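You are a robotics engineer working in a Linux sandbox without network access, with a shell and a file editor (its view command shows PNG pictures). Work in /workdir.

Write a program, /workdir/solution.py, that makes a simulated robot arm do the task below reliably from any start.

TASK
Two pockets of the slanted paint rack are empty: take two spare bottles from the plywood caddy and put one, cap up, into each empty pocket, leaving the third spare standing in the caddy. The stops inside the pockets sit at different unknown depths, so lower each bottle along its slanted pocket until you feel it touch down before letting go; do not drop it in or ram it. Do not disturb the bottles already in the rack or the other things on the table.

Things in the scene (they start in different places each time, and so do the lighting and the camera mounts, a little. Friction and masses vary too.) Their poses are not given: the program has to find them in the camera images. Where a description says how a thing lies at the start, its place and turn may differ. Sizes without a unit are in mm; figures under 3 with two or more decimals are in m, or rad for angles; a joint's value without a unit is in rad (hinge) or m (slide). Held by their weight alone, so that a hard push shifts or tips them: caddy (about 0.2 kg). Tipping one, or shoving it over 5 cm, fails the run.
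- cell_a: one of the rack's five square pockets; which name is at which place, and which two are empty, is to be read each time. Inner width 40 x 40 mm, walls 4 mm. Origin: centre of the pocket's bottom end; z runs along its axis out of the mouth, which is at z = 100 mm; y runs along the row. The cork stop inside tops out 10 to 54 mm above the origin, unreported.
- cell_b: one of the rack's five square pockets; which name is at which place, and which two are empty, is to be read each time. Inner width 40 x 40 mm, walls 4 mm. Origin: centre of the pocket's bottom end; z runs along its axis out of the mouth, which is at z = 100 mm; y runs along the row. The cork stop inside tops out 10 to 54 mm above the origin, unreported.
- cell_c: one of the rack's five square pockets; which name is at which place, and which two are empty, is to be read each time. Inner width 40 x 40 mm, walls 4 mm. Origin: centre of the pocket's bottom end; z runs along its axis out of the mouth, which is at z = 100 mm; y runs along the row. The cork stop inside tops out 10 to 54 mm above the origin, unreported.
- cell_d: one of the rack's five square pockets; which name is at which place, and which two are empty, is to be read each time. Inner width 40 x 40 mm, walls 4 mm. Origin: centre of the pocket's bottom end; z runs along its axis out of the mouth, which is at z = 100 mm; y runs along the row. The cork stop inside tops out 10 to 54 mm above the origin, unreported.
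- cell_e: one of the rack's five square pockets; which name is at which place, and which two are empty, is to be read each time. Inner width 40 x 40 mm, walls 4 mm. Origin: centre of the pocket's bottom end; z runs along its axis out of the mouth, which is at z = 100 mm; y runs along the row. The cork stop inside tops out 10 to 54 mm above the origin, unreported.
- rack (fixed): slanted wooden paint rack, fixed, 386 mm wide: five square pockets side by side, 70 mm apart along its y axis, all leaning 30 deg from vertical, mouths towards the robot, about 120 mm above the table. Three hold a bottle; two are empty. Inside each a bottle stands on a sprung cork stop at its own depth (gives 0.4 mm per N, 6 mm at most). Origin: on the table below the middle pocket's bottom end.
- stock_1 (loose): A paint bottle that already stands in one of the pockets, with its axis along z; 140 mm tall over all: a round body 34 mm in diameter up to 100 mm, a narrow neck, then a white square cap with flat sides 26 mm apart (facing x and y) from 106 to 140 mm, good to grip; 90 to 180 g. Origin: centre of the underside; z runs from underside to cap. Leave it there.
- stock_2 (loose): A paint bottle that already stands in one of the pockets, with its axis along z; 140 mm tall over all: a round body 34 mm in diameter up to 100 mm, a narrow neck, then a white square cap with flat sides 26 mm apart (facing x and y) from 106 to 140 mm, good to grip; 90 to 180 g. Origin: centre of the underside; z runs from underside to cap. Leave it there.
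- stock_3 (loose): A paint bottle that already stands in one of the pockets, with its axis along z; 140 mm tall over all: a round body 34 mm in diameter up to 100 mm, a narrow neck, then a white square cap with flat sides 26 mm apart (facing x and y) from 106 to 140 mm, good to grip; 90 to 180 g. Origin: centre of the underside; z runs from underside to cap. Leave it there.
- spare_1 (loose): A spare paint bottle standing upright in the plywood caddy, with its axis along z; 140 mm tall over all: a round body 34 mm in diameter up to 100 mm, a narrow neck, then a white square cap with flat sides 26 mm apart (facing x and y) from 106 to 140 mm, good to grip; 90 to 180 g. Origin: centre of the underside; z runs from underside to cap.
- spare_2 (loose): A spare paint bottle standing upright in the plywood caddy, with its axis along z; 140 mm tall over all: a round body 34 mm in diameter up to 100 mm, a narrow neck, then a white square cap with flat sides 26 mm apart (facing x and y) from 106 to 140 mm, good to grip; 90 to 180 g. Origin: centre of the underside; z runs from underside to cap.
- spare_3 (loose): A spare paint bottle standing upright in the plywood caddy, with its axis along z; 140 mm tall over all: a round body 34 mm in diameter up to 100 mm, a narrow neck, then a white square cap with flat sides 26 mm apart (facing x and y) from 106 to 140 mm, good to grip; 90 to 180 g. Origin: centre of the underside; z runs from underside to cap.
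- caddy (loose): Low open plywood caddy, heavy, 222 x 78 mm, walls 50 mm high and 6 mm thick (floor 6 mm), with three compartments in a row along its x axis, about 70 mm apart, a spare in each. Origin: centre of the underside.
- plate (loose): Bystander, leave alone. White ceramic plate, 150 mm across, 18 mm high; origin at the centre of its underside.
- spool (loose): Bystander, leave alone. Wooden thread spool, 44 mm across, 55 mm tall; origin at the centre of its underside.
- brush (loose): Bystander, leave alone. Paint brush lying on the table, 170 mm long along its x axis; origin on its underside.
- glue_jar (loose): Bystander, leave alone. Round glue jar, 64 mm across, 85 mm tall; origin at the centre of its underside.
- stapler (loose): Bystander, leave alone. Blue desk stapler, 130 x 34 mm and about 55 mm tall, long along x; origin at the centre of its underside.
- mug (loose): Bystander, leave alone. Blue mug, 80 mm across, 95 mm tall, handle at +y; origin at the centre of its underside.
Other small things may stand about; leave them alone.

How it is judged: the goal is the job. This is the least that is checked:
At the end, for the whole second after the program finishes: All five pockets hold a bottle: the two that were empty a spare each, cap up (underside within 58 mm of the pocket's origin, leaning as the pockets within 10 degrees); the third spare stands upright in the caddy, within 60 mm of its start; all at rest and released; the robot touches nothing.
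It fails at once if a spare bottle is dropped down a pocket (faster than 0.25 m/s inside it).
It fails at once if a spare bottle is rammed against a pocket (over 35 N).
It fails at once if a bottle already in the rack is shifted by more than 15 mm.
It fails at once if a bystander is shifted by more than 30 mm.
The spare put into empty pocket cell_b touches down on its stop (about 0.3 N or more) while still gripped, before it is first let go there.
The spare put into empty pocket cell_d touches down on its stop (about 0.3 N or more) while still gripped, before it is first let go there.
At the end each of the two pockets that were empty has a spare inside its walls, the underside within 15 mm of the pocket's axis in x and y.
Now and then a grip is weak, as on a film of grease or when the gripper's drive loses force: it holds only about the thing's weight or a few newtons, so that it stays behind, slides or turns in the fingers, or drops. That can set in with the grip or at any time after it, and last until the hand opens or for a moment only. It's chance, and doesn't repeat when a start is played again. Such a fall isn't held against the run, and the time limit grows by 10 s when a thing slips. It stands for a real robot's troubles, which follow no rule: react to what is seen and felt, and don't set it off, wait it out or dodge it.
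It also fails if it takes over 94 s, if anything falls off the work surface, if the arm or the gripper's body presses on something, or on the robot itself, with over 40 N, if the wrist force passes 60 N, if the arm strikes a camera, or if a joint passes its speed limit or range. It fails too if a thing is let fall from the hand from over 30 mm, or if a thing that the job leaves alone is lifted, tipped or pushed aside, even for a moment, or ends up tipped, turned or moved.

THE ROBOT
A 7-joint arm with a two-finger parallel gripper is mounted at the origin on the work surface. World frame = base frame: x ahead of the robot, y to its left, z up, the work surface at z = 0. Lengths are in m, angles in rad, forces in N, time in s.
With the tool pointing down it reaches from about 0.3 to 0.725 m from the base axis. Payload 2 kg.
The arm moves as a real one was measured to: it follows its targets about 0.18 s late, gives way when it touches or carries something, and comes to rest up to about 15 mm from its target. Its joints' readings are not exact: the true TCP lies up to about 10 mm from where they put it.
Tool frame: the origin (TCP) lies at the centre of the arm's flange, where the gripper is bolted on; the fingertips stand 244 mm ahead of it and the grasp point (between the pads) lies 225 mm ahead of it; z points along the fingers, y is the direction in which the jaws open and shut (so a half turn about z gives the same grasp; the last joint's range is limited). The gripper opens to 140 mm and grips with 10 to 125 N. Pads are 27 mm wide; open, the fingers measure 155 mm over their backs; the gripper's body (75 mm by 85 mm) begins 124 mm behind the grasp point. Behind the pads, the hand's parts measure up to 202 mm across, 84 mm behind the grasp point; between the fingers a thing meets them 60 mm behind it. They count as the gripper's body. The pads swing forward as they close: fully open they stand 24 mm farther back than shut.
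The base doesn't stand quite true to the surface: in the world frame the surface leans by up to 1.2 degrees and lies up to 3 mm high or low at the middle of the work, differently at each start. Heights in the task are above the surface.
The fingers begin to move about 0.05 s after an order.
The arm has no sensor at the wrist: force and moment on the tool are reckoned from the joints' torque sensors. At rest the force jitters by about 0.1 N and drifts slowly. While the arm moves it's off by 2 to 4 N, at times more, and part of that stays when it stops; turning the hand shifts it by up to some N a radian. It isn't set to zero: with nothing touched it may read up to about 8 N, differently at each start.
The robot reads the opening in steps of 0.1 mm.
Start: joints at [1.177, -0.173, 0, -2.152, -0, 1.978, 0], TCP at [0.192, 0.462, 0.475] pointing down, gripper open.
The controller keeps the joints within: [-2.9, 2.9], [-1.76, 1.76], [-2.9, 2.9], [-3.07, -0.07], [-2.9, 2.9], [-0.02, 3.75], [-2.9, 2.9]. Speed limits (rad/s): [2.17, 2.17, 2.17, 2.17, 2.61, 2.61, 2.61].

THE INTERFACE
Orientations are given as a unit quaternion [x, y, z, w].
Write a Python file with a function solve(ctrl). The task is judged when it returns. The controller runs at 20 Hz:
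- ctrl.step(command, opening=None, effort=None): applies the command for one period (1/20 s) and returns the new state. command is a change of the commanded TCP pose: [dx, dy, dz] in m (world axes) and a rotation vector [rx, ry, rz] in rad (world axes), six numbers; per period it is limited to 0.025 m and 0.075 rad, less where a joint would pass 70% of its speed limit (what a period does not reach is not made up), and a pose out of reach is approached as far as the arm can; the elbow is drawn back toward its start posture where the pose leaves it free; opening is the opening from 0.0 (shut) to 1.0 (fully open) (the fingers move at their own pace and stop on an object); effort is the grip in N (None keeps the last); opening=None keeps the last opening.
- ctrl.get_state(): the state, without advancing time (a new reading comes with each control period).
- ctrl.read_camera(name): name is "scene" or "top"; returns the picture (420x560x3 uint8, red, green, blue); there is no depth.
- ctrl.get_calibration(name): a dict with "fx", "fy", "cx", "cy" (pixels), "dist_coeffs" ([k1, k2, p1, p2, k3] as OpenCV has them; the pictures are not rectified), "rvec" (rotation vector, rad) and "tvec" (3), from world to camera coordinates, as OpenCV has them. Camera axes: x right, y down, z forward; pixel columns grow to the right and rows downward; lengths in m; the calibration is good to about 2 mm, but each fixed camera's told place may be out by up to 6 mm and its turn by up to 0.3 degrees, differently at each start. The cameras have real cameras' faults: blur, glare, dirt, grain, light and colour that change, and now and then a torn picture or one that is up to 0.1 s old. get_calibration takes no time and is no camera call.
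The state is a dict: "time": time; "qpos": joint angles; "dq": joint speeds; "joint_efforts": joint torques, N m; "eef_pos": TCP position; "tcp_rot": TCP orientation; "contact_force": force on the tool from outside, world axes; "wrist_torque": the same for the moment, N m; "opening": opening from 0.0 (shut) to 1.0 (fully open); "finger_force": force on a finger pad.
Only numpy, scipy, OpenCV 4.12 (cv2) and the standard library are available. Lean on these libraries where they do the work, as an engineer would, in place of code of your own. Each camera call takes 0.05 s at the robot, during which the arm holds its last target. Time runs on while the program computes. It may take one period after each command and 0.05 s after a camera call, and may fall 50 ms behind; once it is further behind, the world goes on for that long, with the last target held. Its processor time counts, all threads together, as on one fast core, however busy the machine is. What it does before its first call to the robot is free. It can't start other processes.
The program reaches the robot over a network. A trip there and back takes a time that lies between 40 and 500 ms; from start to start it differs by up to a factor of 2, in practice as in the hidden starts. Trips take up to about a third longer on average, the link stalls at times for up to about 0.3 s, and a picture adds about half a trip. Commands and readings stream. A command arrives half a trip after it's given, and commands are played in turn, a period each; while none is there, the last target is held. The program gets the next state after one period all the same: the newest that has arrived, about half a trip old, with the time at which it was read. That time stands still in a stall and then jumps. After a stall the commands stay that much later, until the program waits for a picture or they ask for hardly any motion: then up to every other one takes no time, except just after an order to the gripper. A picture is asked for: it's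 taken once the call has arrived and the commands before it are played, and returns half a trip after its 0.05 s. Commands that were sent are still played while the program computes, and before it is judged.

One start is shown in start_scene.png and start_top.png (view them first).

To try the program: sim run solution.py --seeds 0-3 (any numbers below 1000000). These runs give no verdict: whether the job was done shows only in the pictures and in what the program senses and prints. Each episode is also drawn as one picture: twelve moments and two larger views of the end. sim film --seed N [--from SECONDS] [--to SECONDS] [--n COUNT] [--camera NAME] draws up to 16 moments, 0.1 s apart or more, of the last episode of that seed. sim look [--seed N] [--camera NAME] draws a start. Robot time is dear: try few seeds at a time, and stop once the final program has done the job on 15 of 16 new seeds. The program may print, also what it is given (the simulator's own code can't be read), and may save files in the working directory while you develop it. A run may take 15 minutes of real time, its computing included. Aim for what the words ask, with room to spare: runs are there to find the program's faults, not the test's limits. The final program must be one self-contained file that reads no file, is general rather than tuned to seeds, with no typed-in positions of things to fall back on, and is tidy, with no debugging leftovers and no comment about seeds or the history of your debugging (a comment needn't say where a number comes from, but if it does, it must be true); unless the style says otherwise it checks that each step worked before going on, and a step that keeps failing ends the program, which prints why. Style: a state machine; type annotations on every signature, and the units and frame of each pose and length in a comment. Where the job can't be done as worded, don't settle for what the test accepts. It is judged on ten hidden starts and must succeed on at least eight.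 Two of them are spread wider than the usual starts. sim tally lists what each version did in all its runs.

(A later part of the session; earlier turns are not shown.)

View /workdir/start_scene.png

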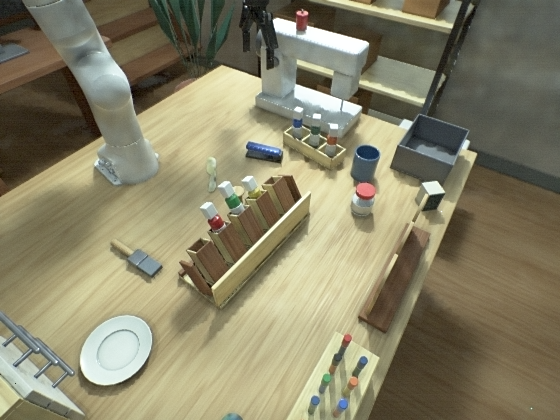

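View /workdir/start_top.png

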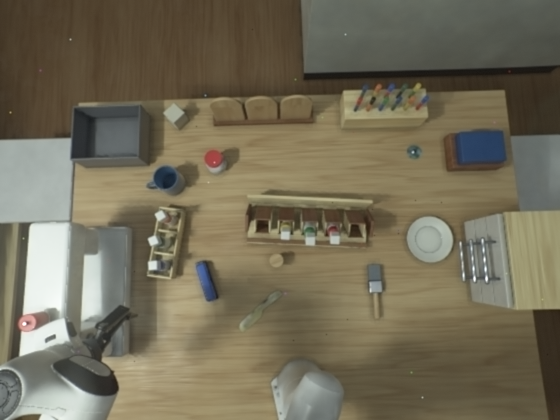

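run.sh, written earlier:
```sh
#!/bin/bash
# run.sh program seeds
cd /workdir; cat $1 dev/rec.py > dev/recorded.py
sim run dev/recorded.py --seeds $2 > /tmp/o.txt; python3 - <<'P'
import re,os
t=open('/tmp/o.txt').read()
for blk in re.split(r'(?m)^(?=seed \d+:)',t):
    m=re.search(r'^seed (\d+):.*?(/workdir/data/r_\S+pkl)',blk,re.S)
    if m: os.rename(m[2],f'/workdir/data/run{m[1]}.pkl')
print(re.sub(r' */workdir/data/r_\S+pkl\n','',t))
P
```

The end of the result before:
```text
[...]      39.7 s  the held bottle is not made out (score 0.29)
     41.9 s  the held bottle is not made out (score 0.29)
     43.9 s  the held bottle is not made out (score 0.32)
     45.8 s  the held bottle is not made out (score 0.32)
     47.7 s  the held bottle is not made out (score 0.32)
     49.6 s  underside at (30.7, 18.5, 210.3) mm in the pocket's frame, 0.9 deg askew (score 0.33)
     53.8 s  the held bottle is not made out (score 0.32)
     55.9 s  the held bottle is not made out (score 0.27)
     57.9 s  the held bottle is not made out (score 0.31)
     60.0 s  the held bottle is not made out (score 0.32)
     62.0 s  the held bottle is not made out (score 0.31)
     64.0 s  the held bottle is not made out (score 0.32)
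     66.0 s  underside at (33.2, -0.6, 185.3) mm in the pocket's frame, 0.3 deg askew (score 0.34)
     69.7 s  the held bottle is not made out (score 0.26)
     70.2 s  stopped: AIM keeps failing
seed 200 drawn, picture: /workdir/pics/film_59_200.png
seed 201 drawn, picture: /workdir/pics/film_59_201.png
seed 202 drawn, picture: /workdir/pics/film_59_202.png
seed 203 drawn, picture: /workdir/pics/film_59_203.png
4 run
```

```bash
cd /workdir && sim film --seed 203 --from 29 --to 40 --n 12 --camera scene; dev/run.sh solution.py 203
```

View /workdir/pics/film_59_203.png

```text
picture: /workdir/pics/part_6_203.png
seed 203: ran (71.1 s, 11.67 s of it while the program computed)
  peaks (forces smoothed over 0.04 s; joint_speed as a share of its limit): {'wrist_N': 9.73, 'joint_speed': 0.59}
  printed:
      2.1 s  rack at (576.5, -125.5, -7.1) mm (score 0.23, caps [0.23 0.02 0.24 0.04 0.34]), caddy at (444.5, 251.8, -19.4) mm (score 0.23, spares [0.33 0.31 0.37])
      5.2 s  the arm's reading is (-1.6, 1.4, -4.3) mm off (score 0.57)
      7.7 s  gripped 24.0 mm with 69 N
     14.4 s  underside at (-6.7, 13.5, 144.4) mm in the pocket's frame, 0.8 deg askew (score 0.41)
     17.7 s  underside at (-1.7, -0.3, 127.9) mm in the pocket's frame, 0.4 deg askew (score 0.38)
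     21.9 s  borne at (-0.6, 0.1, 54.9) mm with 10.6 N
     26.1 s  let go; its cap shows in the pocket with score 0.18
     29.5 s  the arm's reading is (-0.3, 2.2, -4.3) mm off (score 0.61)
     31.9 s  gripped 28.5 mm with 67 N
     38.4 s  the held bottle is not made out (score 0.27)
     40.4 s  the held bottle is not made out (score 0.31)
     42.6 s  the held bottle is not made out (score 0.29)
     44.8 s  the held bottle is not made out (score 0.31)
     46.8 s  the held bottle is not made out (score 0.31)
     48.7 s  the held bottle is not made out (score 0.32)
     50.8 s  the held bottle is not made out (score 0.31)
     52.9 s  underside at (36.2, 19.7, 220.3) mm in the pocket's frame, 0.8 deg askew (score 0.33)
     57.3 s  the held bottle is not made out (score 0.31)
     59.4 s  the held bottle is not made out (score 0.31)
     61.5 s  the held bottle is not made out (score 0.29)
     63.6 s  the held bottle is not made out (score 0.31)
     65.5 s  the held bottle is not made out (score 0.30)
     67.8 s  underside at (27.5, -1.6, 175.0) mm in the pocket's frame, 0.2 deg askew (score 0.36)
     69.7 s  stopped: AIM keeps failing
seed 203 drawn, picture: /workdir/pics/film_60_203.png
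1 run
```

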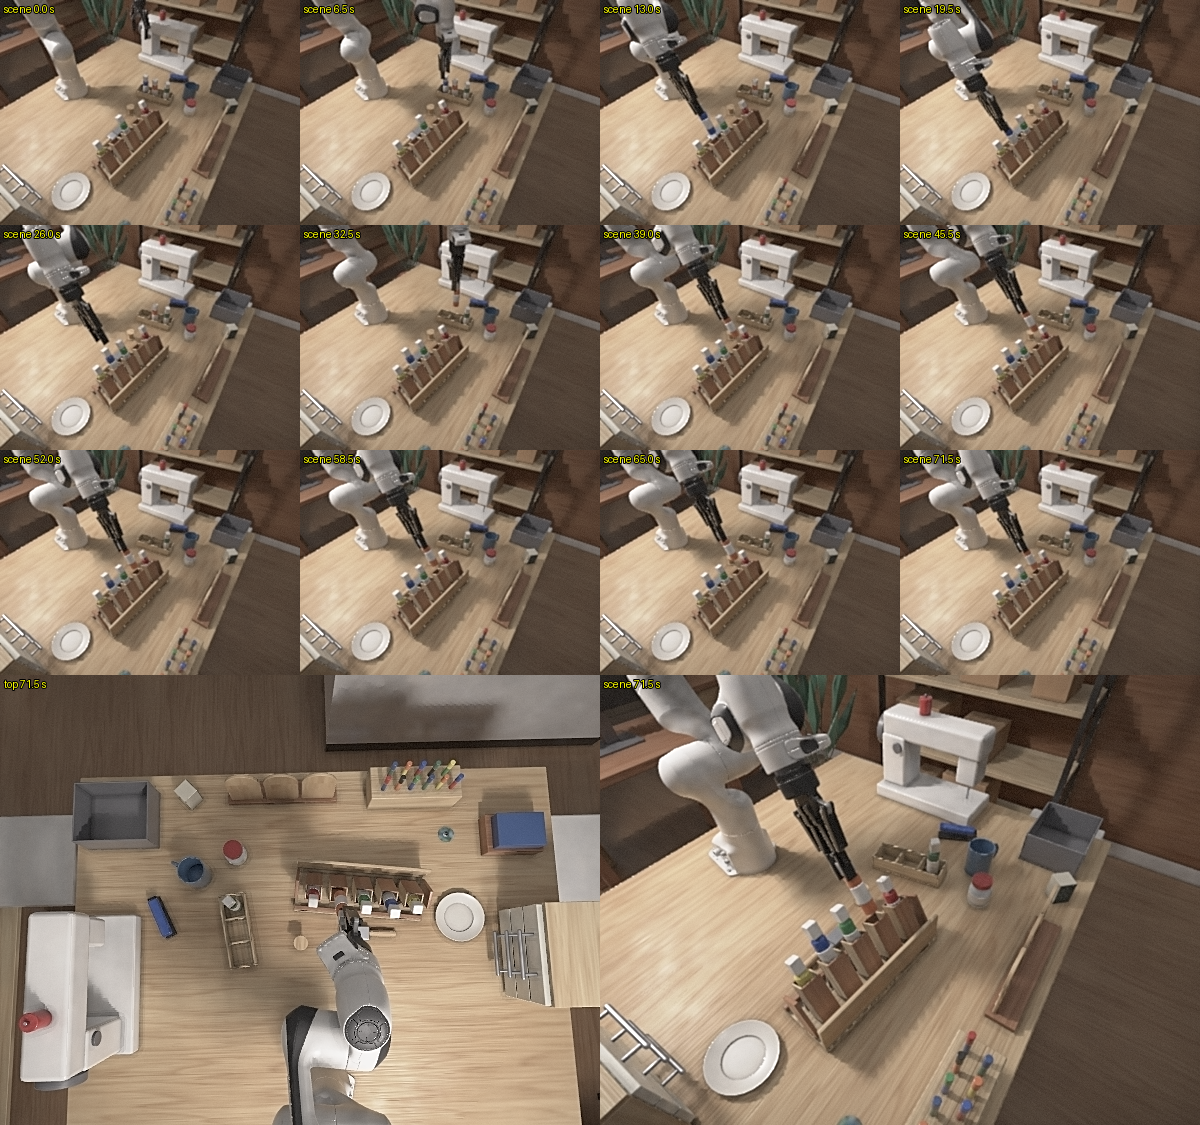

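```bash
cd /workdir && sed -i 's/^cv2.imwrite(.\/tmp\/a.png.,np.hstack(ims))/cv2.imwrite("\/tmp\/a.png",np.hstack(ims[2:4]+ims[-6:-5]+ims[10:11]))/' dev/ov.py && sed -i "s/\[round(float(v.evidence(S.held_wire,b.frame)),2) for v in V\])/[round(float(v.evidence(S.held_wire,b.frame)),2) for v in V],[round(float(v.stripes(b.frame,S.BODY_STRIPES)[0]),2) for v in V])/" dev/ov.py && python3 dev/ov.py 203 | grep -v rays
```

View /tmp/a.png

```text
cam shift [1.3 1.2 0. ] rack rot [ 0.3  0.2 -6.8]
203 13.7 0.41 world off [-6.5 16.1 -3.1] tool [ 15.2  -8.9 351.6] [-0.1 -0.2] [0.32, 0.29] [1.0, 1.0]
203 17.0 0.38 world off [-7.2 15.9 -3.6] tool [ 14.9  -9.7 351.7] [-0.  -0.2] [0.31, 0.25] [1.0, 1.0]
203 37.7 0.26 world off [-6.8 19.7  4.4] tool [ 18.6  -6.  344.6] [-0.7 -0.1] [0.25, 0.15] [1.0, 0.15]
203 39.7 0.31 world off [-7.  19.9  4.4] tool [ 18.8  -5.9 344.4] [-0.9 -0.3] [0.28, 0.21] [1.0, 0.23]
203 41.9 0.28 world off [-7.3 20.1  4.5] tool [ 19.1  -6.2 344.3] [-0.8  0. ] [0.29, 0.16] [1.0, 0.16]
203 43.9 0.31 world off [-6.4 20.6  5.2] tool [ 19.8  -5.1 344.1] [-1.2 -0.3] [0.31, 0.22] [1.0, -0.05]
203 46.1 0.31 world off [-6.3 20.8  4.8] tool [ 19.9  -5.2 344.6] [-0.9 -0.4] [0.3, 0.23] [1.0, -0.01]
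203 48.1 0.31 world off [-6.5 21.4  4.7] tool [ 20.4  -5.5 344.5] [-1.  -0.2] [0.3, 0.22] [1.0, 0.06]
203 50.0 0.31 world off [-7.  21.8  3.8] tool [ 20.8  -6.4 345. ] [-0.6 -0.4] [0.3, 0.17] [1.0, 0.44]
203 52.1 0.33 world off [-7.4 22.8  3.4] tool [ 21.7  -7.1 345.2] [-0.6 -0.7] [0.29, 0.17] [1.0, 1.0]
203 56.6 0.31 world off [-7.7 20.4  1.4] tool [ 19.3  -8.2 346.7] [-0.5 -1.2] [0.25, 0.18] [1.0, 1.0]
203 58.6 0.31 world off [-8.2 20.9  0.8] tool [ 19.7  -8.9 347. ] [-0.5 -0.9] [0.23, 0.18] [1.0, 1.0]
203 60.8 0.27 world off [-7.3 20.2  2.9] tool [ 19.2  -7.1 345.6] [-0.4 -0.4] [0.23, 0.15] [1.0, 0.67]
203 62.9 0.31 world off [-9.4 20.1  0.9] tool [ 18.8  -9.9 346.4] [-0.4 -0.5] [0.24, 0.18] [1.0, 1.0]
203 64.9 0.33 world off [-9.4 20.   1. ] tool [ 18.7  -9.8 346.3] [-0.1 -0.4] [0.26, 0.2] [1.0, 1.0]
203 66.9 0.36 world off [-7.4 21.1  3.6] tool [ 20.   -6.9 344.9] [-0.5 -0.5] [0.27, 0.25] [1.0, 0.97]
```

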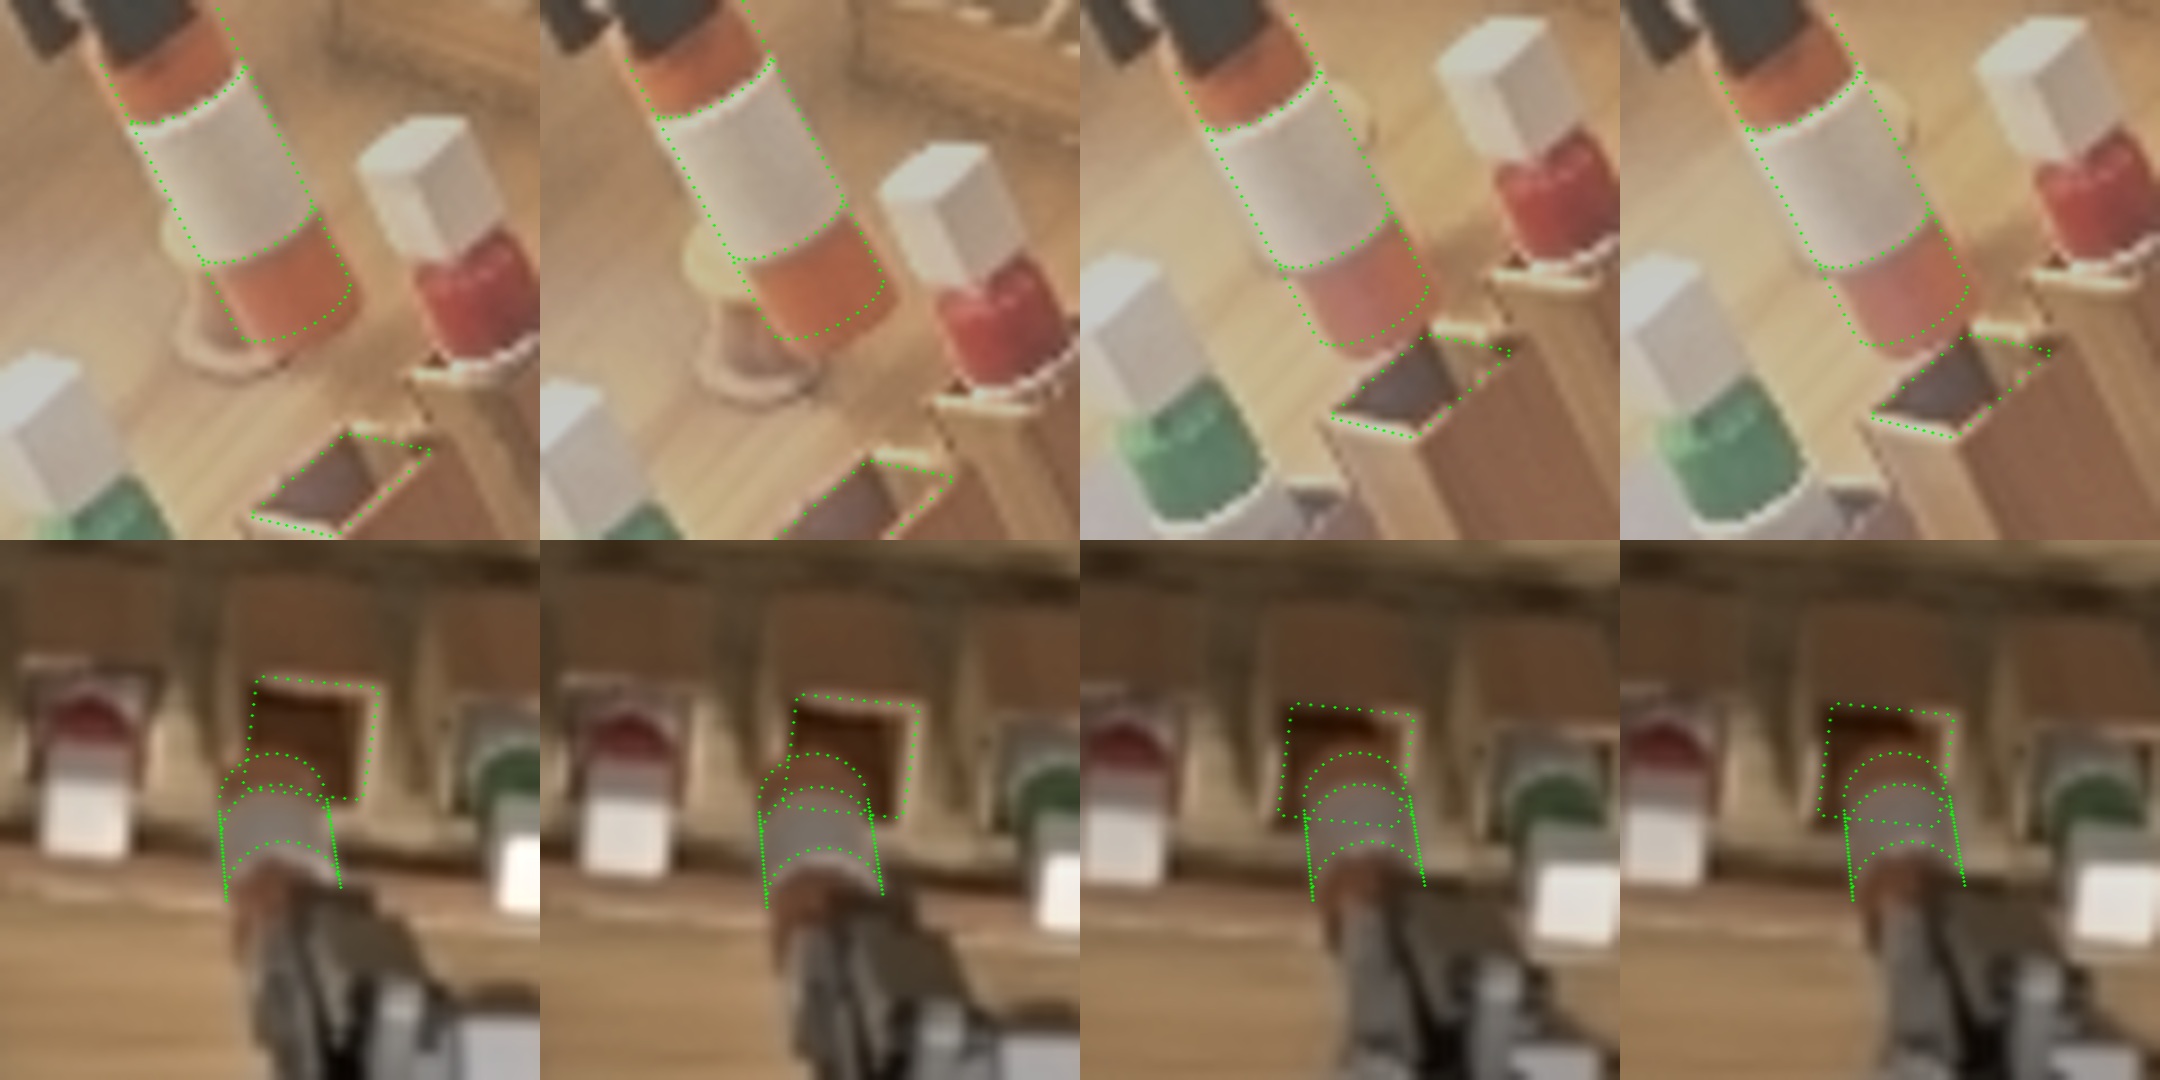

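```bash
cd /workdir && cat > dev/sp.py <<'E'
import sys,pickle,numpy as np,cv2
sys.path.insert(0,'/workdir');import solution as S
from scipy.spatial.transform import Rotation
from multiprocessing import Pool
np.set_printoptions(suppress=True,precision=1,linewidth=200)
def f(s):
    cv2.setNumThreads(1)
    d=pickle.load(open(f'/workdir/data/run{s}.pkl','rb'));P=d['pics'];C={n:S.Camera(n,d['cal'][n]) for n in d['cal']}
    if not d.get('med'): P=P[1::3]
    V0=[S.View(C[p[0]],p[3]) for p in P[:2]];rack=S.find_rack(V0).frame;cd=S.find_caddy(V0,rack).frame
    sp=[S.find_spare(V0,cd,x) for x in S.COMPARTMENTS]
    o=f'{s} caddy z {cd.pos[2]*1e3:.1f} spares z(caddy) {np.array([cd.inverse().apply(p.frame.pos)[2] for p in sp])*1e3} top ev {[round(float(V0[1].evidence(S.cap_wire,p.frame)),2) for p in sp]}'
    last=-99
    for i in range(len(P)-1):
        st=P[i+1][2]
        if P[i+1][0]!='top' or st['opening']>.25 or st['time']<last+18 or (s==203 and st['time']>45):continue
        last=st['time']
        V=[S.View(C[p[0]],p[3]) for p in P[i:i+2]];T=S.Pose(Rotation.from_quat(st['tcp_rot']).as_matrix(),np.array(st['eef_pos']))
        g=T@S.Pose(S.FLIP,np.array([0,0,.353]));b=S.find_held(V,g,g.rot,.03);H=T.inverse()@b.frame
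        n=S.find_held(V0,g,g.rot,.03);n1=S.find_held(V0[:1],g,g.rot,.03)
        o+=f'\n      held {H.pos*1e3} gap {st["opening"]*140:.1f} score {b.score:.2f} absent {n.score:.2f} {n1.score:.2f}'
    return o
if __name__=='__main__':
    with Pool(4) as p: print('\n'.join(p.map(f,[0,1,3,4,5,6,7,8,9,10,11,12,13,19,103,203])))
E
OMP_NUM_THREADS=1 python3 dev/sp.py
```

```text
0 caddy z 14.2 spares z(caddy) [7.8 7.4 7.4] top ev [0.32, 0.23, 0.28]
      held [ 12.   -2.3 342.9] gap 23.8 score 0.48 absent 0.17 0.13
      held [  2.6   4.8 342.5] gap 23.8 score 0.36 absent 0.18 0.14
1 caddy z -13.3 spares z(caddy) [14.  13.4  7.8] top ev [0.32, 0.25, 0.18]
      held [ 16.4  -5.3 352.9] gap 24.8 score 0.48 absent 0.15 0.11
      held [-10.5  20.3 354.1] gap 24.7 score 0.47 absent 0.15 0.15
3 caddy z -6.0 spares z(caddy) [12.4  9.3 13.4] top ev [0.31, 0.36, 0.25]
      held [ -4.3   2.1 353.5] gap 23.3 score 0.59 absent 0.25 0.31
      held [  1.3   7.9 350. ] gap 23.7 score 0.55 absent 0.18 0.09
4 caddy z 5.1 spares z(caddy) [11.3 12.6 11.2] top ev [0.34, 0.33, 0.35]
      held [ -1.6   9.5 344.4] gap 24.7 score 0.42 absent 0.18 0.08
      held [  5.4  -9.2 345. ] gap 23.7 score 0.45 absent 0.23 0.24
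5 caddy z -3.6 spares z(caddy) [10.1 10.1  8.5] top ev [0.33, 0.3, 0.28]
      held [ -1.4  11.2 349.6] gap 23.9 score 0.48 absent 0.22 0.20
      held [  3.6  12.  348.9] gap 23.8 score 0.42 absent 0.25 0.29
6 caddy z 0.4 spares z(caddy) [9.1 9.8 8.5] top ev [0.38, 0.39, 0.35]
      held [  1.    2.2 344.9] gap 24.1 score 0.39 absent 0.10 0.09
      held [  1.7   7.1 344.3] gap 23.9 score 0.51 absent 0.19 0.11
7 caddy z 6.8 spares z(caddy) [4.6 4.6 6.7] top ev [0.3, 0.32, 0.31]
      held [ -2.    1.3 356.4] gap 22.6 score 0.57 absent 0.19 0.26
      held [  7.   -5.3 344.9] gap 23.6 score 0.59 absent 0.26 0.18
8 caddy z -12.4 spares z(caddy) [ 9.7  8.5 14.4] top ev [0.43, 0.42, 0.39]
      held [  3.1   9.  355.2] gap 23.7 score 0.45 absent 0.20 0.10
      held [  4.    9.1 353.8] gap 23.9 score 0.42 absent 0.18 0.28
9 caddy z 4.7 spares z(caddy) [14.   8.9 11.9] top ev [0.14, 0.24, 0.2]
      held [-12.9  -2.9 351.2] gap 23.2 score 0.49 absent 0.21 0.20
      held [ -3.    3.7 347.2] gap 24.4 score 0.45 absent 0.21 0.26
10 caddy z 4.5 spares z(caddy) [ 6.9 14.4  9.4] top ev [0.28, 0.26, 0.28]
      held [  7.6  -0.7 342. ] gap 26.0 score 0.49 absent 0.16 0.23
      held [  3.9  -7.2 350. ] gap 23.5 score 0.39 absent 0.24 0.13
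11 caddy z -14.6 spares z(caddy) [11.1 15.7 14.8] top ev [0.24, 0.28, 0.33]
      held [  7.7 -11.9 347.3] gap 23.9 score 0.43 absent 0.20 0.13
      held [  2.5 -13.8 348.9] gap 23.7 score 0.39 absent 0.20 0.22
12 caddy z -15.2 spares z(caddy) [12.6 10.4 12.5] top ev [0.32, 0.32, 0.35]
      held [  6.1  -8.3 356.2] gap 23.6 score 0.50 absent 0.21 0.34
      held [  1.4  -7.  352. ] gap 23.9 score 0.48 absent 0.23 0.32
13 caddy z 0.6 spares z(caddy) [8.3 6.2 6.1] top ev [0.34, 0.3, 0.41]
      held [  0.1   5.2 345.5] gap 23.8 score 0.53 absent 0.18 0.12
      held [  1.8   8.8 345.1] gap 23.9 score 0.41 absent 0.20 0.10
19 caddy z 3.9 spares z(caddy) [7.5 8.4 7.9] top ev [0.34, 0.35, 0.24]
      held [  1.4   5.4 343.4] gap 25.0 score 0.51 absent 0.27 0.31
103 caddy z -18.5 spares z(caddy) [7.7 7.6 9. ] top ev [0.35, 0.38, 0.22]
      held [  4.4  14.1 355.8] gap 23.8 score 0.47 absent 0.13 0.21
      held [ -3.1  16.1 354.3] gap 24.0 score 0.50 absent 0.23 0.10
203 caddy z -19.4 spares z(caddy) [12.6 14.1 13.5] top ev [0.36, 0.34, 0.35]
      held [ 15.2  -8.9 351.6] gap 24.0 score 0.41 absent 0.17 0.15
      held [ 18.6  -6.  344.6] gap 28.5 score 0.26 absent 0.17 0.32
```

```bash
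cd /workdir && cat > dev/bias.py <<'E'
import sys,pickle,numpy as np,cv2
sys.path.insert(0,'/workdir');import solution as S
from scipy.spatial.transform import Rotation
from multiprocessing import Pool
np.set_printoptions(suppress=True,precision=1,linewidth=200,sign=' ',floatmode='fixed')
def f(s):
    cv2.setNumThreads(1)
    d=pickle.load(open(f'/workdir/data/run{s}.pkl','rb'));P=d['pics'];C={n:S.Camera(n,d['cal'][n]) for n in d['cal']}
    if not d.get('med'): P=P[1::3]
    V0=[S.View(C[p[0]],p[3]) for p in P[:2]];rack=S.find_rack(V0).frame
    L=d['log'];g=lambda k:np.array([l[3][k] for l in L]);t=g('time');R=Rotation.from_quat(g('tcp_rot'));E=g('eef_pos');F=g('contact_force');op=g('opening')
    looks=[i for i in range(len(P)-1) if P[i+1][0]=='top' and P[i+1][2]['opening']<.22]
    looks=[i for i,j in zip(looks,looks[1:]+[None]) if j is None or P[j][2]['time']-P[i][2]['time']>8]
    o='';lab=[]
    for i in looks:
        st=P[i+1][2]
        V=[S.View(C[p[0]],p[3]) for p in P[i:i+2]];T=S.Pose(Rotation.from_quat(st['tcp_rot']).as_matrix(),np.array(st['eef_pos']))
        gg=T@S.Pose(S.FLIP,np.array([0,0,.353]));b=S.find_held(V,gg,gg.rot,.03);H=T.inverse()@b.frame
        k=np.argmin([np.linalg.norm((rack@p).apply([0,0,.14])-b.frame.pos) for p in S.POCKETS]);pk=rack@S.POCKETS[k]
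        h=pk.inverse().apply(E+R.apply(H.pos))*1e3;Fp=F@pk.rot
        a=P[i+1][1];e=a+np.argmax(op[a:]>op[a]+.02)
        if e==a or h[e,2]>70: continue
        at=lambda z:a+np.argmax(h[a:e]@[0,0,1]<z)
        j0,j1,j2=at(103),at(85),at(h[e,2]+5)
        o+=f'{s:3} p{k} entry{h[j0,:2]} z85{h[j1,:2]} end{h[j2]} dF{Fp[j2-8:j2,:2].mean(0)-Fp[j0-8:j0,:2].mean(0)} tilt{np.degrees(pk.rot.T@R[j0].apply(H.rot[:,2]))[:2]}'
        w=V[0].wire(S.held_wire,b.frame);r=[]
        for z in (0,*S.LABEL):
            ww=w[:,(abs(w[0,:,2]-z)<1e-6)&(abs(w[1,:,2])<.1)];zs=np.arange(-.008,.008,.00025)
            r.append(zs[np.argmax([V[0].match(S.place(b.frame@S.pose(z=q),ww)).mean() for q in zs])]*1e3)
        o+=f' arcs{np.array(r)}\n'
    return o
if __name__=='__main__':
    with Pool(4) as p: print(''.join(p.map(f,[0,1,3,4,5,6,7,8,9,10,11,19,103,203])))
E
OMP_NUM_THREADS=1 python3 dev/bias.py
```

```text
  0 p0 entry[ 0.1 -1.1] z85[ 0.7 -1.3] end[-1.2  1.0 33.6] dF[-0.3  1.2] tilt[ 2.2  1.6] arcs[-2.7  0.3  0.3]
  0 p3 entry[-0.8  1.1] z85[ 1.4  0.8] end[  0.8   1.6  58.2] dF[ 0.7  0.9] tilt[-0.1 -1.3] arcs[-2.2  1.8  1.3]
  1 p2 entry[-1.9  0.7] z85[-1.0  0.9] end[-5.0  1.8 40.0] dF[ 1.5  0.6] tilt[ 3.9 -1.3] arcs[-3.2 -0.5  1.3]
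  1 p4 entry[ 1.8 -0.2] z85[ 3.3  1.2] end[  0.8   4.8  21.5] dF[ 1.0  0.8] tilt[-1.6  0.3] arcs[-0.7  0.3  0.0]
  3 p2 entry[-1.8  1.3] z85[-2.7  0.3] end[-2.5  0.0 45.7] dF[-1.4 -0.2] tilt[ 2.1 -1.4] arcs[-2.7  0.0  0.8]
  3 p4 entry[-0.3  1.8] z85[-1.6  1.7] end[-0.8  1.7 53.1] dF[-1.0  1.0] tilt[ 1.6 -3.2] arcs[-2.5  0.8  0.8]
  4 p2 entry[-1.9  0.4] z85[-1.7  0.4] end[-1.4  0.4 36.1] dF[ 1.8  1.0] tilt[ 3.0 -0.1] arcs[-3.0  0.5  0.8]
  4 p3 entry[-0.8 -0.9] z85[-0.5 -0.4] end[-2.4  0.9 28.8] dF[ 0.7  1.8] tilt[ 2.0  1.7] arcs[-3.7  0.0  1.0]
  5 p2 entry[-0.3 -0.7] z85[ 0.2 -0.1] end[-0.6  1.7 47.1] dF[ 1.6 -0.6] tilt[ 0.5 -0.3] arcs[-3.0  1.5  1.3]
  5 p4 entry[-0.6 -0.2] z85[-0.2 -0.3] end[-2.8  0.7 38.5] dF[ 0.3  2.1] tilt[ 1.1  0.1] arcs[-2.5  0.3  0.8]
  6 p1 entry[-0.3 -0.3] z85[-1.1 -0.9] end[-0.5  0.3 23.1] dF[ 0.9 -2.4] tilt[ 1.8  0.4] arcs[-3.2  0.8  0.5]
  6 p4 entry[-0.5  0.3] z85[ 0.1  0.2] end[  0.0   0.2  55.7] dF[ 0.7 -0.3] tilt[ 0.2  0.5] arcs[-2.2  0.3  0.8]
  7 p0 entry[-0.6  0.7] z85[-1.5  0.1] end[-1.1 -0.3 52.9] dF[ 0.7  0.6] tilt[ 0.9 -0.7] arcs[-3.7 -0.2  0.3]
  7 p3 entry[-1.4 -0.7] z85[-0.9 -0.2] end[  0.6   1.2  23.0] dF[ 0.1  1.3] tilt[-1.8  2.2] arcs[-2.0  0.3  0.3]
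  8 p1 entry[-0.4  1.4] z85[-0.1  0.6] end[  0.4   3.1  19.6] dF[ 0.5  1.7] tilt[-0.4 -1.1] arcs[-2.5  0.5  0.5]
  8 p2 entry[ 0.9 -0.6] z85[-0.5 -0.4] end[-1.2  0.3 59.2] dF[ 0.7  0.5] tilt[-2.4  0.5] arcs[-3.2  0.0  0.0]
  9 p0 entry[ 0.8 -0.7] z85[ 0.9 -1.0] end[-1.7  0.7 25.8] dF[-0.9  1.0] tilt[ 0.9 -0.2] arcs[-1.7  0.5  0.5]
  9 p4 entry[-1.1  2.4] z85[ 0.6  1.0] end[-1.6  1.0 23.1] dF[ 0.1  0.7] tilt[-0.1  0.1] arcs[-2.5  0.3  0.5]
 10 p0 entry[-1.4 -0.1] z85[-0.8 -0.0] end[-1.8  0.2 45.5] dF[ 0.6  1.8] tilt[ 1.0  0.7] arcs[-3.5  0.5  0.5]
 10 p4 entry[-1.9  0.2] z85[-1.8  1.5] end[-3.3 -0.6 35.3] dF[ 0.2 -0.5] tilt[ 2.5 -0.2] arcs[-3.0  0.8  1.3]
 11 p0 entry[-2.0 -0.4] z85[-2.0 -0.1] end[-1.1 -0.3 29.6] dF[ 1.3 -0.8] tilt[ 2.6  0.8] arcs[-1.5 -0.2  0.8]
 11 p4 entry[-1.0 -0.5] z85[-2.3 -0.8] end[-2.4  0.5 58.2] dF[-0.3 -0.7] tilt[ 1.2  0.6] arcs[-2.7  0.3  0.8]
 19 p1 entry[-1.4  0.1] z85[ 0.2 -0.2] end[ 0.7 -0.9 31.5] dF[ 0.8 -0.2] tilt[-0.1  0.1] arcs[-4.5  0.0  0.0]
103 p0 entry[ 0.9  0.2] z85[-1.4  0.1] end[-0.9  0.6 53.8] dF[-0.9  1.2] tilt[ 0.0 -0.1] arcs[-3.2  0.0  1.0]
103 p3 entry[-2.8  2.0] z85[-3.1  2.5] end[-1.5  6.4 27.8] dF[ 0.7  2.5] tilt[-0.3 -0.2] arcs[-2.7 -0.2  0.5]
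203 p1 entry[ 0.5 -0.1] z85[-0.9 -1.0] end[-1.4 -0.4 62.0] dF[ 0.6  1.3] tilt[ 0.0  0.0] arcs[-4.0 -0.7  0.5]
```

```bash
cd /workdir && cat > /tmp/e.py <<'E'
from ed import *
rep("LABEL = (0.026, 0.0705)  # heights of the white label's two borders","LABEL = (0.029, 0.074)  # heights of the white label's two borders, measured in the pictures")
rep("GRIP_HEIGHT = 0.128  # where the grasp point goes","GRIP_HEIGHT = 0.131  # where the grasp point goes: the fingertips stay above the shoulder")
rep("RIM_TOUCH = 0.104  # m, pocket z at which a bottle is seen when it is felt on the rim","RIM_TOUCH = MOUTH + 0.001  # m, pocket z of the underside's centre when its edge is on the rim")
rep("(0.0, 0.088 if np.hypot(*eye[:2]) > 0.7 * eye[2] else 0.072)","(0.0, 0.090 if np.hypot(*eye[:2]) > 0.7 * eye[2] else 0.075)")
rep("BODY_STRIPES = (0.040, 0.013, 0.056, 0.083)","BODY_STRIPES = (0.043, 0.015, 0.059, 0.086)")
rep("UPPER_STRIPES = (0.061, 0.085, 0.123)","UPPER_STRIPES = (0.064, 0.087, 0.123)")
rep('''HELD_SEEN = 0.33
''','''HELD_SEEN = 0.35  # a fainter fit must also be seen to move with the hand
''')
rep('''        self.purpose = State.LIFT  # what follows''','''        self.glimpse: Array | None = None  # m, tool frame: its underside in the latest look
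        self.purpose = State.LIFT  # what follows''')
rep('''        self.held = tool.inverse() @ (tool @ grip_pose(self.pitch).inverse()).shifted(self.offset)
''','''        self.held = tool.inverse() @ (tool @ grip_pose(self.pitch).inverse()).shifted(self.offset)
        self.glimpse = None
''')
rep('''    def aim(self) -> State:''','''    def seen_again(self, bottle: Sighting) -> bool:
        """Whether the scene camera has a bottle (world) where it sat in the hand one look ago."""
        tool, before = self.arm.tool, self.glimpse
        self.glimpse = tool.inverse().apply(bottle.frame.pos)
        if before is None or bottle.score < SEEN:
            return False
        ray = unit(bottle.frame.pos - self.cameras[0].centre)
        return np.linalg.norm(np.cross(ray, bottle.frame.pos - tool.apply(before))) < 0.004

    def aim(self) -> State:''')
rep('''        if bottle.score < HELD_SEEN:
            self.say(f"the held bottle is not made out (score {bottle.score:.2f})")
            arm.steer(arm.path([arm.goal.shifted(0.012 * EZ)], 0.05), self.held.pos, EZ)
''','''        if not self.seen_again(bottle) and bottle.score < HELD_SEEN:
            self.say(f"the held bottle shows faintly (score {bottle.score:.2f}): looking again")
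            arm.steer(arm.path([arm.goal.shifted(0.015 * EZ)], 0.05), self.held.pos, EZ)
''')
rep("MOUTH + 0.012 < seen[2] < MOUTH + 0.060","MOUTH + 0.010 < seen[2] < MOUTH + 0.065")
rep('''            if here[2] > RIM_TOUCH - 0.002:  # enter''','''            if here[2] > MOUTH:  # enter''')
rep("self.in_line(RIM_TOUCH + 0.014, aside)","self.in_line(MOUTH + 0.016, aside)")
rep("self.in_line(RIM_TOUCH + 0.016, here[:2])","self.in_line(MOUTH + 0.018, here[:2])")
save()
E
PYTHONPATH=dev python3 /tmp/e.py; OMP_NUM_THREADS=1 python3 dev/sp.py;  OMP_NUM_THREADS=1 python3 dev/bias.py | awk '{print}' | cut -c1-150
```

```text
0 caddy z 14.2 spares z(caddy) [8.7 7.  8.1] top ev [0.32, 0.24, 0.27]
      held [ 12.3  -2.4 345.6] gap 23.8 score 0.50 absent 0.09 0.14
      held [  2.6   4.9 344.6] gap 23.8 score 0.37 absent 0.17 0.09
1 caddy z -13.3 spares z(caddy) [13.2 12.   9.3] top ev [0.32, 0.26, 0.18]
      held [ 16.5  -5.2 356.2] gap 24.8 score 0.51 absent 0.16 0.16
      held [-10.6  20.4 356.5] gap 24.7 score 0.47 absent 0.13 0.14
3 caddy z -6.0 spares z(caddy) [12.9  9.5 12.2] top ev [0.32, 0.36, 0.29]
      held [ -4.4   2.3 356.3] gap 23.3 score 0.61 absent 0.26 0.34
      held [  1.3   8.  352.5] gap 23.7 score 0.57 absent 0.19 0.09
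4 caddy z 5.1 spares z(caddy) [12.  10.4 10. ] top ev [0.38, 0.34, 0.35]
      held [ -1.6   9.4 346.9] gap 24.7 score 0.44 absent 0.08 0.09
      held [  5.5  -9.  348. ] gap 23.7 score 0.47 absent 0.23 0.33
5 caddy z -3.6 spares z(caddy) [11.3  9.4  9. ] top ev [0.32, 0.3, 0.29]
      held [ -1.5  11.5 352. ] gap 23.9 score 0.50 absent 0.17 0.20
      held [  3.6  11.8 351.6] gap 23.8 score 0.42 absent 0.22 0.30
6 caddy z 0.4 spares z(caddy) [10.7 10.3  8.9] top ev [0.39, 0.38, 0.35]
      held [  0.9   2.9 347.9] gap 24.1 score 0.42 absent 0.10 0.12
      held [  1.5   7.5 347.1] gap 23.9 score 0.52 absent 0.18 0.14
7 caddy z 6.8 spares z(caddy) [8.5 5.7 8.4] top ev [0.32, 0.32, 0.31]
      held [ -1.9   1.5 359.7] gap 22.6 score 0.59 absent 0.17 0.05
      held [  7.3  -5.5 347.6] gap 23.6 score 0.60 absent 0.37 0.29
8 caddy z -12.4 spares z(caddy) [ 9.9  9.3 11.2] top ev [0.43, 0.43, 0.39]
      held [  3.1   9.3 357.8] gap 23.7 score 0.46 absent 0.18 0.11
      held [  4.    9.5 356.4] gap 23.9 score 0.44 absent 0.19 0.33
9 caddy z 4.7 spares z(caddy) [11.6 10.3  8.7] top ev [0.17, 0.25, 0.21]
      held [-12.8  -2.7 353.6] gap 23.2 score 0.50 absent 0.21 0.19
      held [ -3.2   3.7 350. ] gap 24.4 score 0.46 absent 0.19 0.29
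10 caddy z 4.5 spares z(caddy) [ 5.2 15.5  9.8] top ev [0.28, 0.26, 0.28]
      held [  7.7  -1.  345. ] gap 26.0 score 0.51 absent 0.10 0.25
      held [  4.   -7.5 352.5] gap 23.5 score 0.42 absent 0.22 0.13
11 caddy z -14.6 spares z(caddy) [13.  14.7 13.6] top ev [0.24, 0.28, 0.32]
      held [  7.9 -12.  350.1] gap 23.9 score 0.44 absent 0.21 0.12
      held [  2.9 -13.8 351.9] gap 23.7 score 0.39 absent 0.21 0.22
12 caddy z -15.2 spares z(caddy) [10.1  9.5 11.5] top ev [0.31, 0.31, 0.35]
      held [  6.2  -8.2 359.2] gap 23.6 score 0.52 absent 0.20 0.39
      held [  1.6  -6.9 354.9] gap 23.9 score 0.50 absent 0.21 0.22
13 caddy z 0.6 spares z(caddy) [9.1 6.9 7.2] top ev [0.34, 0.31, 0.41]
      held [ -0.    5.4 347.9] gap 23.8 score 0.55 absent 0.18 0.12
      held [  0.9   9.8 347.8] gap 23.9 score 0.42 absent 0.21 0.17
19 caddy z 3.9 spares z(caddy) [ 8.8 10.   9.8] top ev [0.34, 0.35, 0.19]
      held [  1.4   5.7 346.8] gap 25.0 score 0.53 absent 0.19 0.36
103 caddy z -18.5 spares z(caddy) [7.9 8.6 8. ] top ev [0.35, 0.38, 0.23]
      held [  4.4  14.5 358.2] gap 23.8 score 0.49 absent 0.14 0.22
      held [ -3.3  16.2 357. ] gap 24.0 score 0.51 absent 0.23 0.10
203 caddy z -19.4 spares z(caddy) [12.8 13.2 12.7] top ev [0.36, 0.34, 0.35]
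      held [ 15.3  -9.1 355. ] gap 24.0 score 0.43 absent 0.15 0.19
      held [ 19.1  -6.2 348. ] gap 28.5 score 0.27 absent 0.17 0.37
  0 p0 entry[-2.7  2.4] z85[ 0.8 -1.5] end[-1.4  0.9 30.7] dF[-1.0  1.9] tilt[ 2.5  1.7] arcs[ 0.0  0.3 -0.2]
  0 p3 entry[-1.1  1.2] z85[ 1.1  1.0] end[  0.6   1.7  56.1] dF[ 0.5  0.8] tilt[ 0.1 -1.4] arcs[-0.2  0.8 -0.2]
  1 p2 entry[-2.9  1.2] z85[-1.7  0.9] end[-5.8  2.0 37.3] dF[ 1.8  1.1] tilt[ 4.5 -1.3] arcs[-1.2 -0.7  0.8]
  1 p4 entry[ 0.9  0.3] z85[ 3.4  1.1] end[  0.8   5.0  19.4] dF[ 1.6  0.4] tilt[-1.2  0.1] arcs[ 1.3 -0.5 -1.0]
  3 p2 entry[-1.9  1.6] z85[-2.7  1.0] end[-2.8  0.1 42.8] dF[-1.4 -0.4] tilt[ 2.3 -1.5] arcs[ 0.0  0.3  0.0]
  3 p4 entry[-0.5  2.0] z85[-1.6  2.1] end[-1.0  1.9 50.6] dF[-1.0  0.8] tilt[ 1.9 -3.3] arcs[ 0.3  0.5  0.0]
  4 p2 entry[-2.2  0.4] z85[-1.8  0.4] end[-1.5  0.4 33.6] dF[ 2.1  1.2] tilt[ 3.3 -0.1] arcs[-0.5  0.0  0.0]
  4 p3 entry[-1.0 -1.1] z85[-0.5 -0.6] end[-2.4  0.8 25.8] dF[ 0.2  1.9] tilt[ 2.0  1.6] arcs[-0.7  0.0  0.5]
  5 p2 entry[-0.8 -0.5] z85[-0.2 -0.1] end[-1.0  1.9 44.7] dF[ 1.5 -0.5] tilt[ 0.8 -0.3] arcs[-0.7  0.8  0.3]
  5 p4 entry[-1.0  0.3] z85[-0.4  0.1] end[-3.0  1.2 35.5] dF[ 0.3  2.5] tilt[ 1.0 -0.2] arcs[ 0.3  0.0  0.0]
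  6 p1 entry[-1.1 -0.4] z85[-1.6 -0.5] end[-1.2  0.3 20.2] dF[ 0.5 -2.5] tilt[ 2.1  0.3] arcs[-0.5  0.5  0.0]
  6 p4 entry[-1.0  0.5] z85[-0.4  0.3] end[-0.4  0.3 52.8] dF[ 0.4  0.1] tilt[ 0.4  0.4] arcs[ 0.5  0.0  0.3]
  7 p0 entry[-0.7  0.8] z85[-1.1  0.5] end[-1.4 -0.3 49.6] dF[ 0.9  0.7] tilt[ 1.0 -0.7] arcs[-0.5  0.0  0.3]
  7 p3 entry[-1.5 -0.6] z85[-0.8 -0.1] end[  0.5   1.4  20.3] dF[-0.7  2.2] tilt[-1.7  2.0] arcs[ 0.5  0.0 -0.5]
  8 p1 entry[-0.4  1.5] z85[-0.2  0.6] end[  0.1   3.1  17.0] dF[ 0.4  1.6] tilt[-0.2 -1.1] arcs[ 0.0  0.0 -0.5]
  8 p2 entry[ 0.9 -0.9] z85[-0.2 -0.5] end[-1.4  0.3 56.0] dF[ 0.5  0.6] tilt[-2.1  0.5] arcs[ 0.0  0.3 -0.2]
  9 p0 entry[ 0.3 -0.6] z85[ 1.2 -0.9] end[-1.9  0.7 23.6] dF[-0.2  1.2] tilt[ 1.3 -0.4] arcs[ 0.5 -0.2 -0.5]
  9 p4 entry[-1.4  2.5] z85[ 0.2  1.2] end[-1.8  1.4 20.3] dF[-0.3  0.6] tilt[ 0.0 -0.0] arcs[ 0.3  0.0 -0.2]
 10 p0 entry[-1.9 -0.0] z85[-1.1  0.0] end[-2.1  0.2 42.6] dF[ 0.5  1.5] tilt[ 1.1  0.6] arcs[-0.5  0.5  0.0]
 10 p4 entry[-2.4  0.2] z85[-2.0  1.2] end[-3.7 -0.6 32.9] dF[ 0.5 -0.5] tilt[ 2.6 -0.2] arcs[-1.0  0.3  0.0]
 11 p0 entry[-3.0 -0.4] z85[-2.2 -0.2] end[-1.2 -0.3 27.2] dF[ 1.0 -0.5] tilt[ 2.9  0.7] arcs[ 1.0 -0.7 -0.2]
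 11 p4 entry[-1.3 -0.3] z85[-2.2 -0.5] end[-2.8  0.6 55.3] dF[-0.4 -1.1] tilt[ 1.4  0.7] arcs[-0.2  0.0  0.3]
 19 p1 entry[-1.9  0.2] z85[-0.0 -0.0] end[ 0.4 -0.8 28.1] dF[ 0.1 -0.3] tilt[-0.0 -0.0] arcs[-1.2  0.3  0.0]
103 p0 entry[ 0.5 -0.2] z85[-1.3  0.1] end[-1.3  0.6 51.4] dF[-0.9  1.4] tilt[ 0.5 -0.2] arcs[-1.0 -0.5  0.3]
103 p3 entry[ 0.1  0.5] z85[-3.1  2.6] end[-1.6  6.5 25.2] dF[ 1.1  2.5] tilt[ 0.1 -0.2] arcs[-0.2 -0.5 -0.2]
203 p1 entry[ 0.3 -0.1] z85[-0.1 -1.0] end[-1.5 -0.4 58.8] dF[ 0.9  1.1] tilt[ 0.1 -0.1] arcs[-1.0 -0.5  0.3]
```

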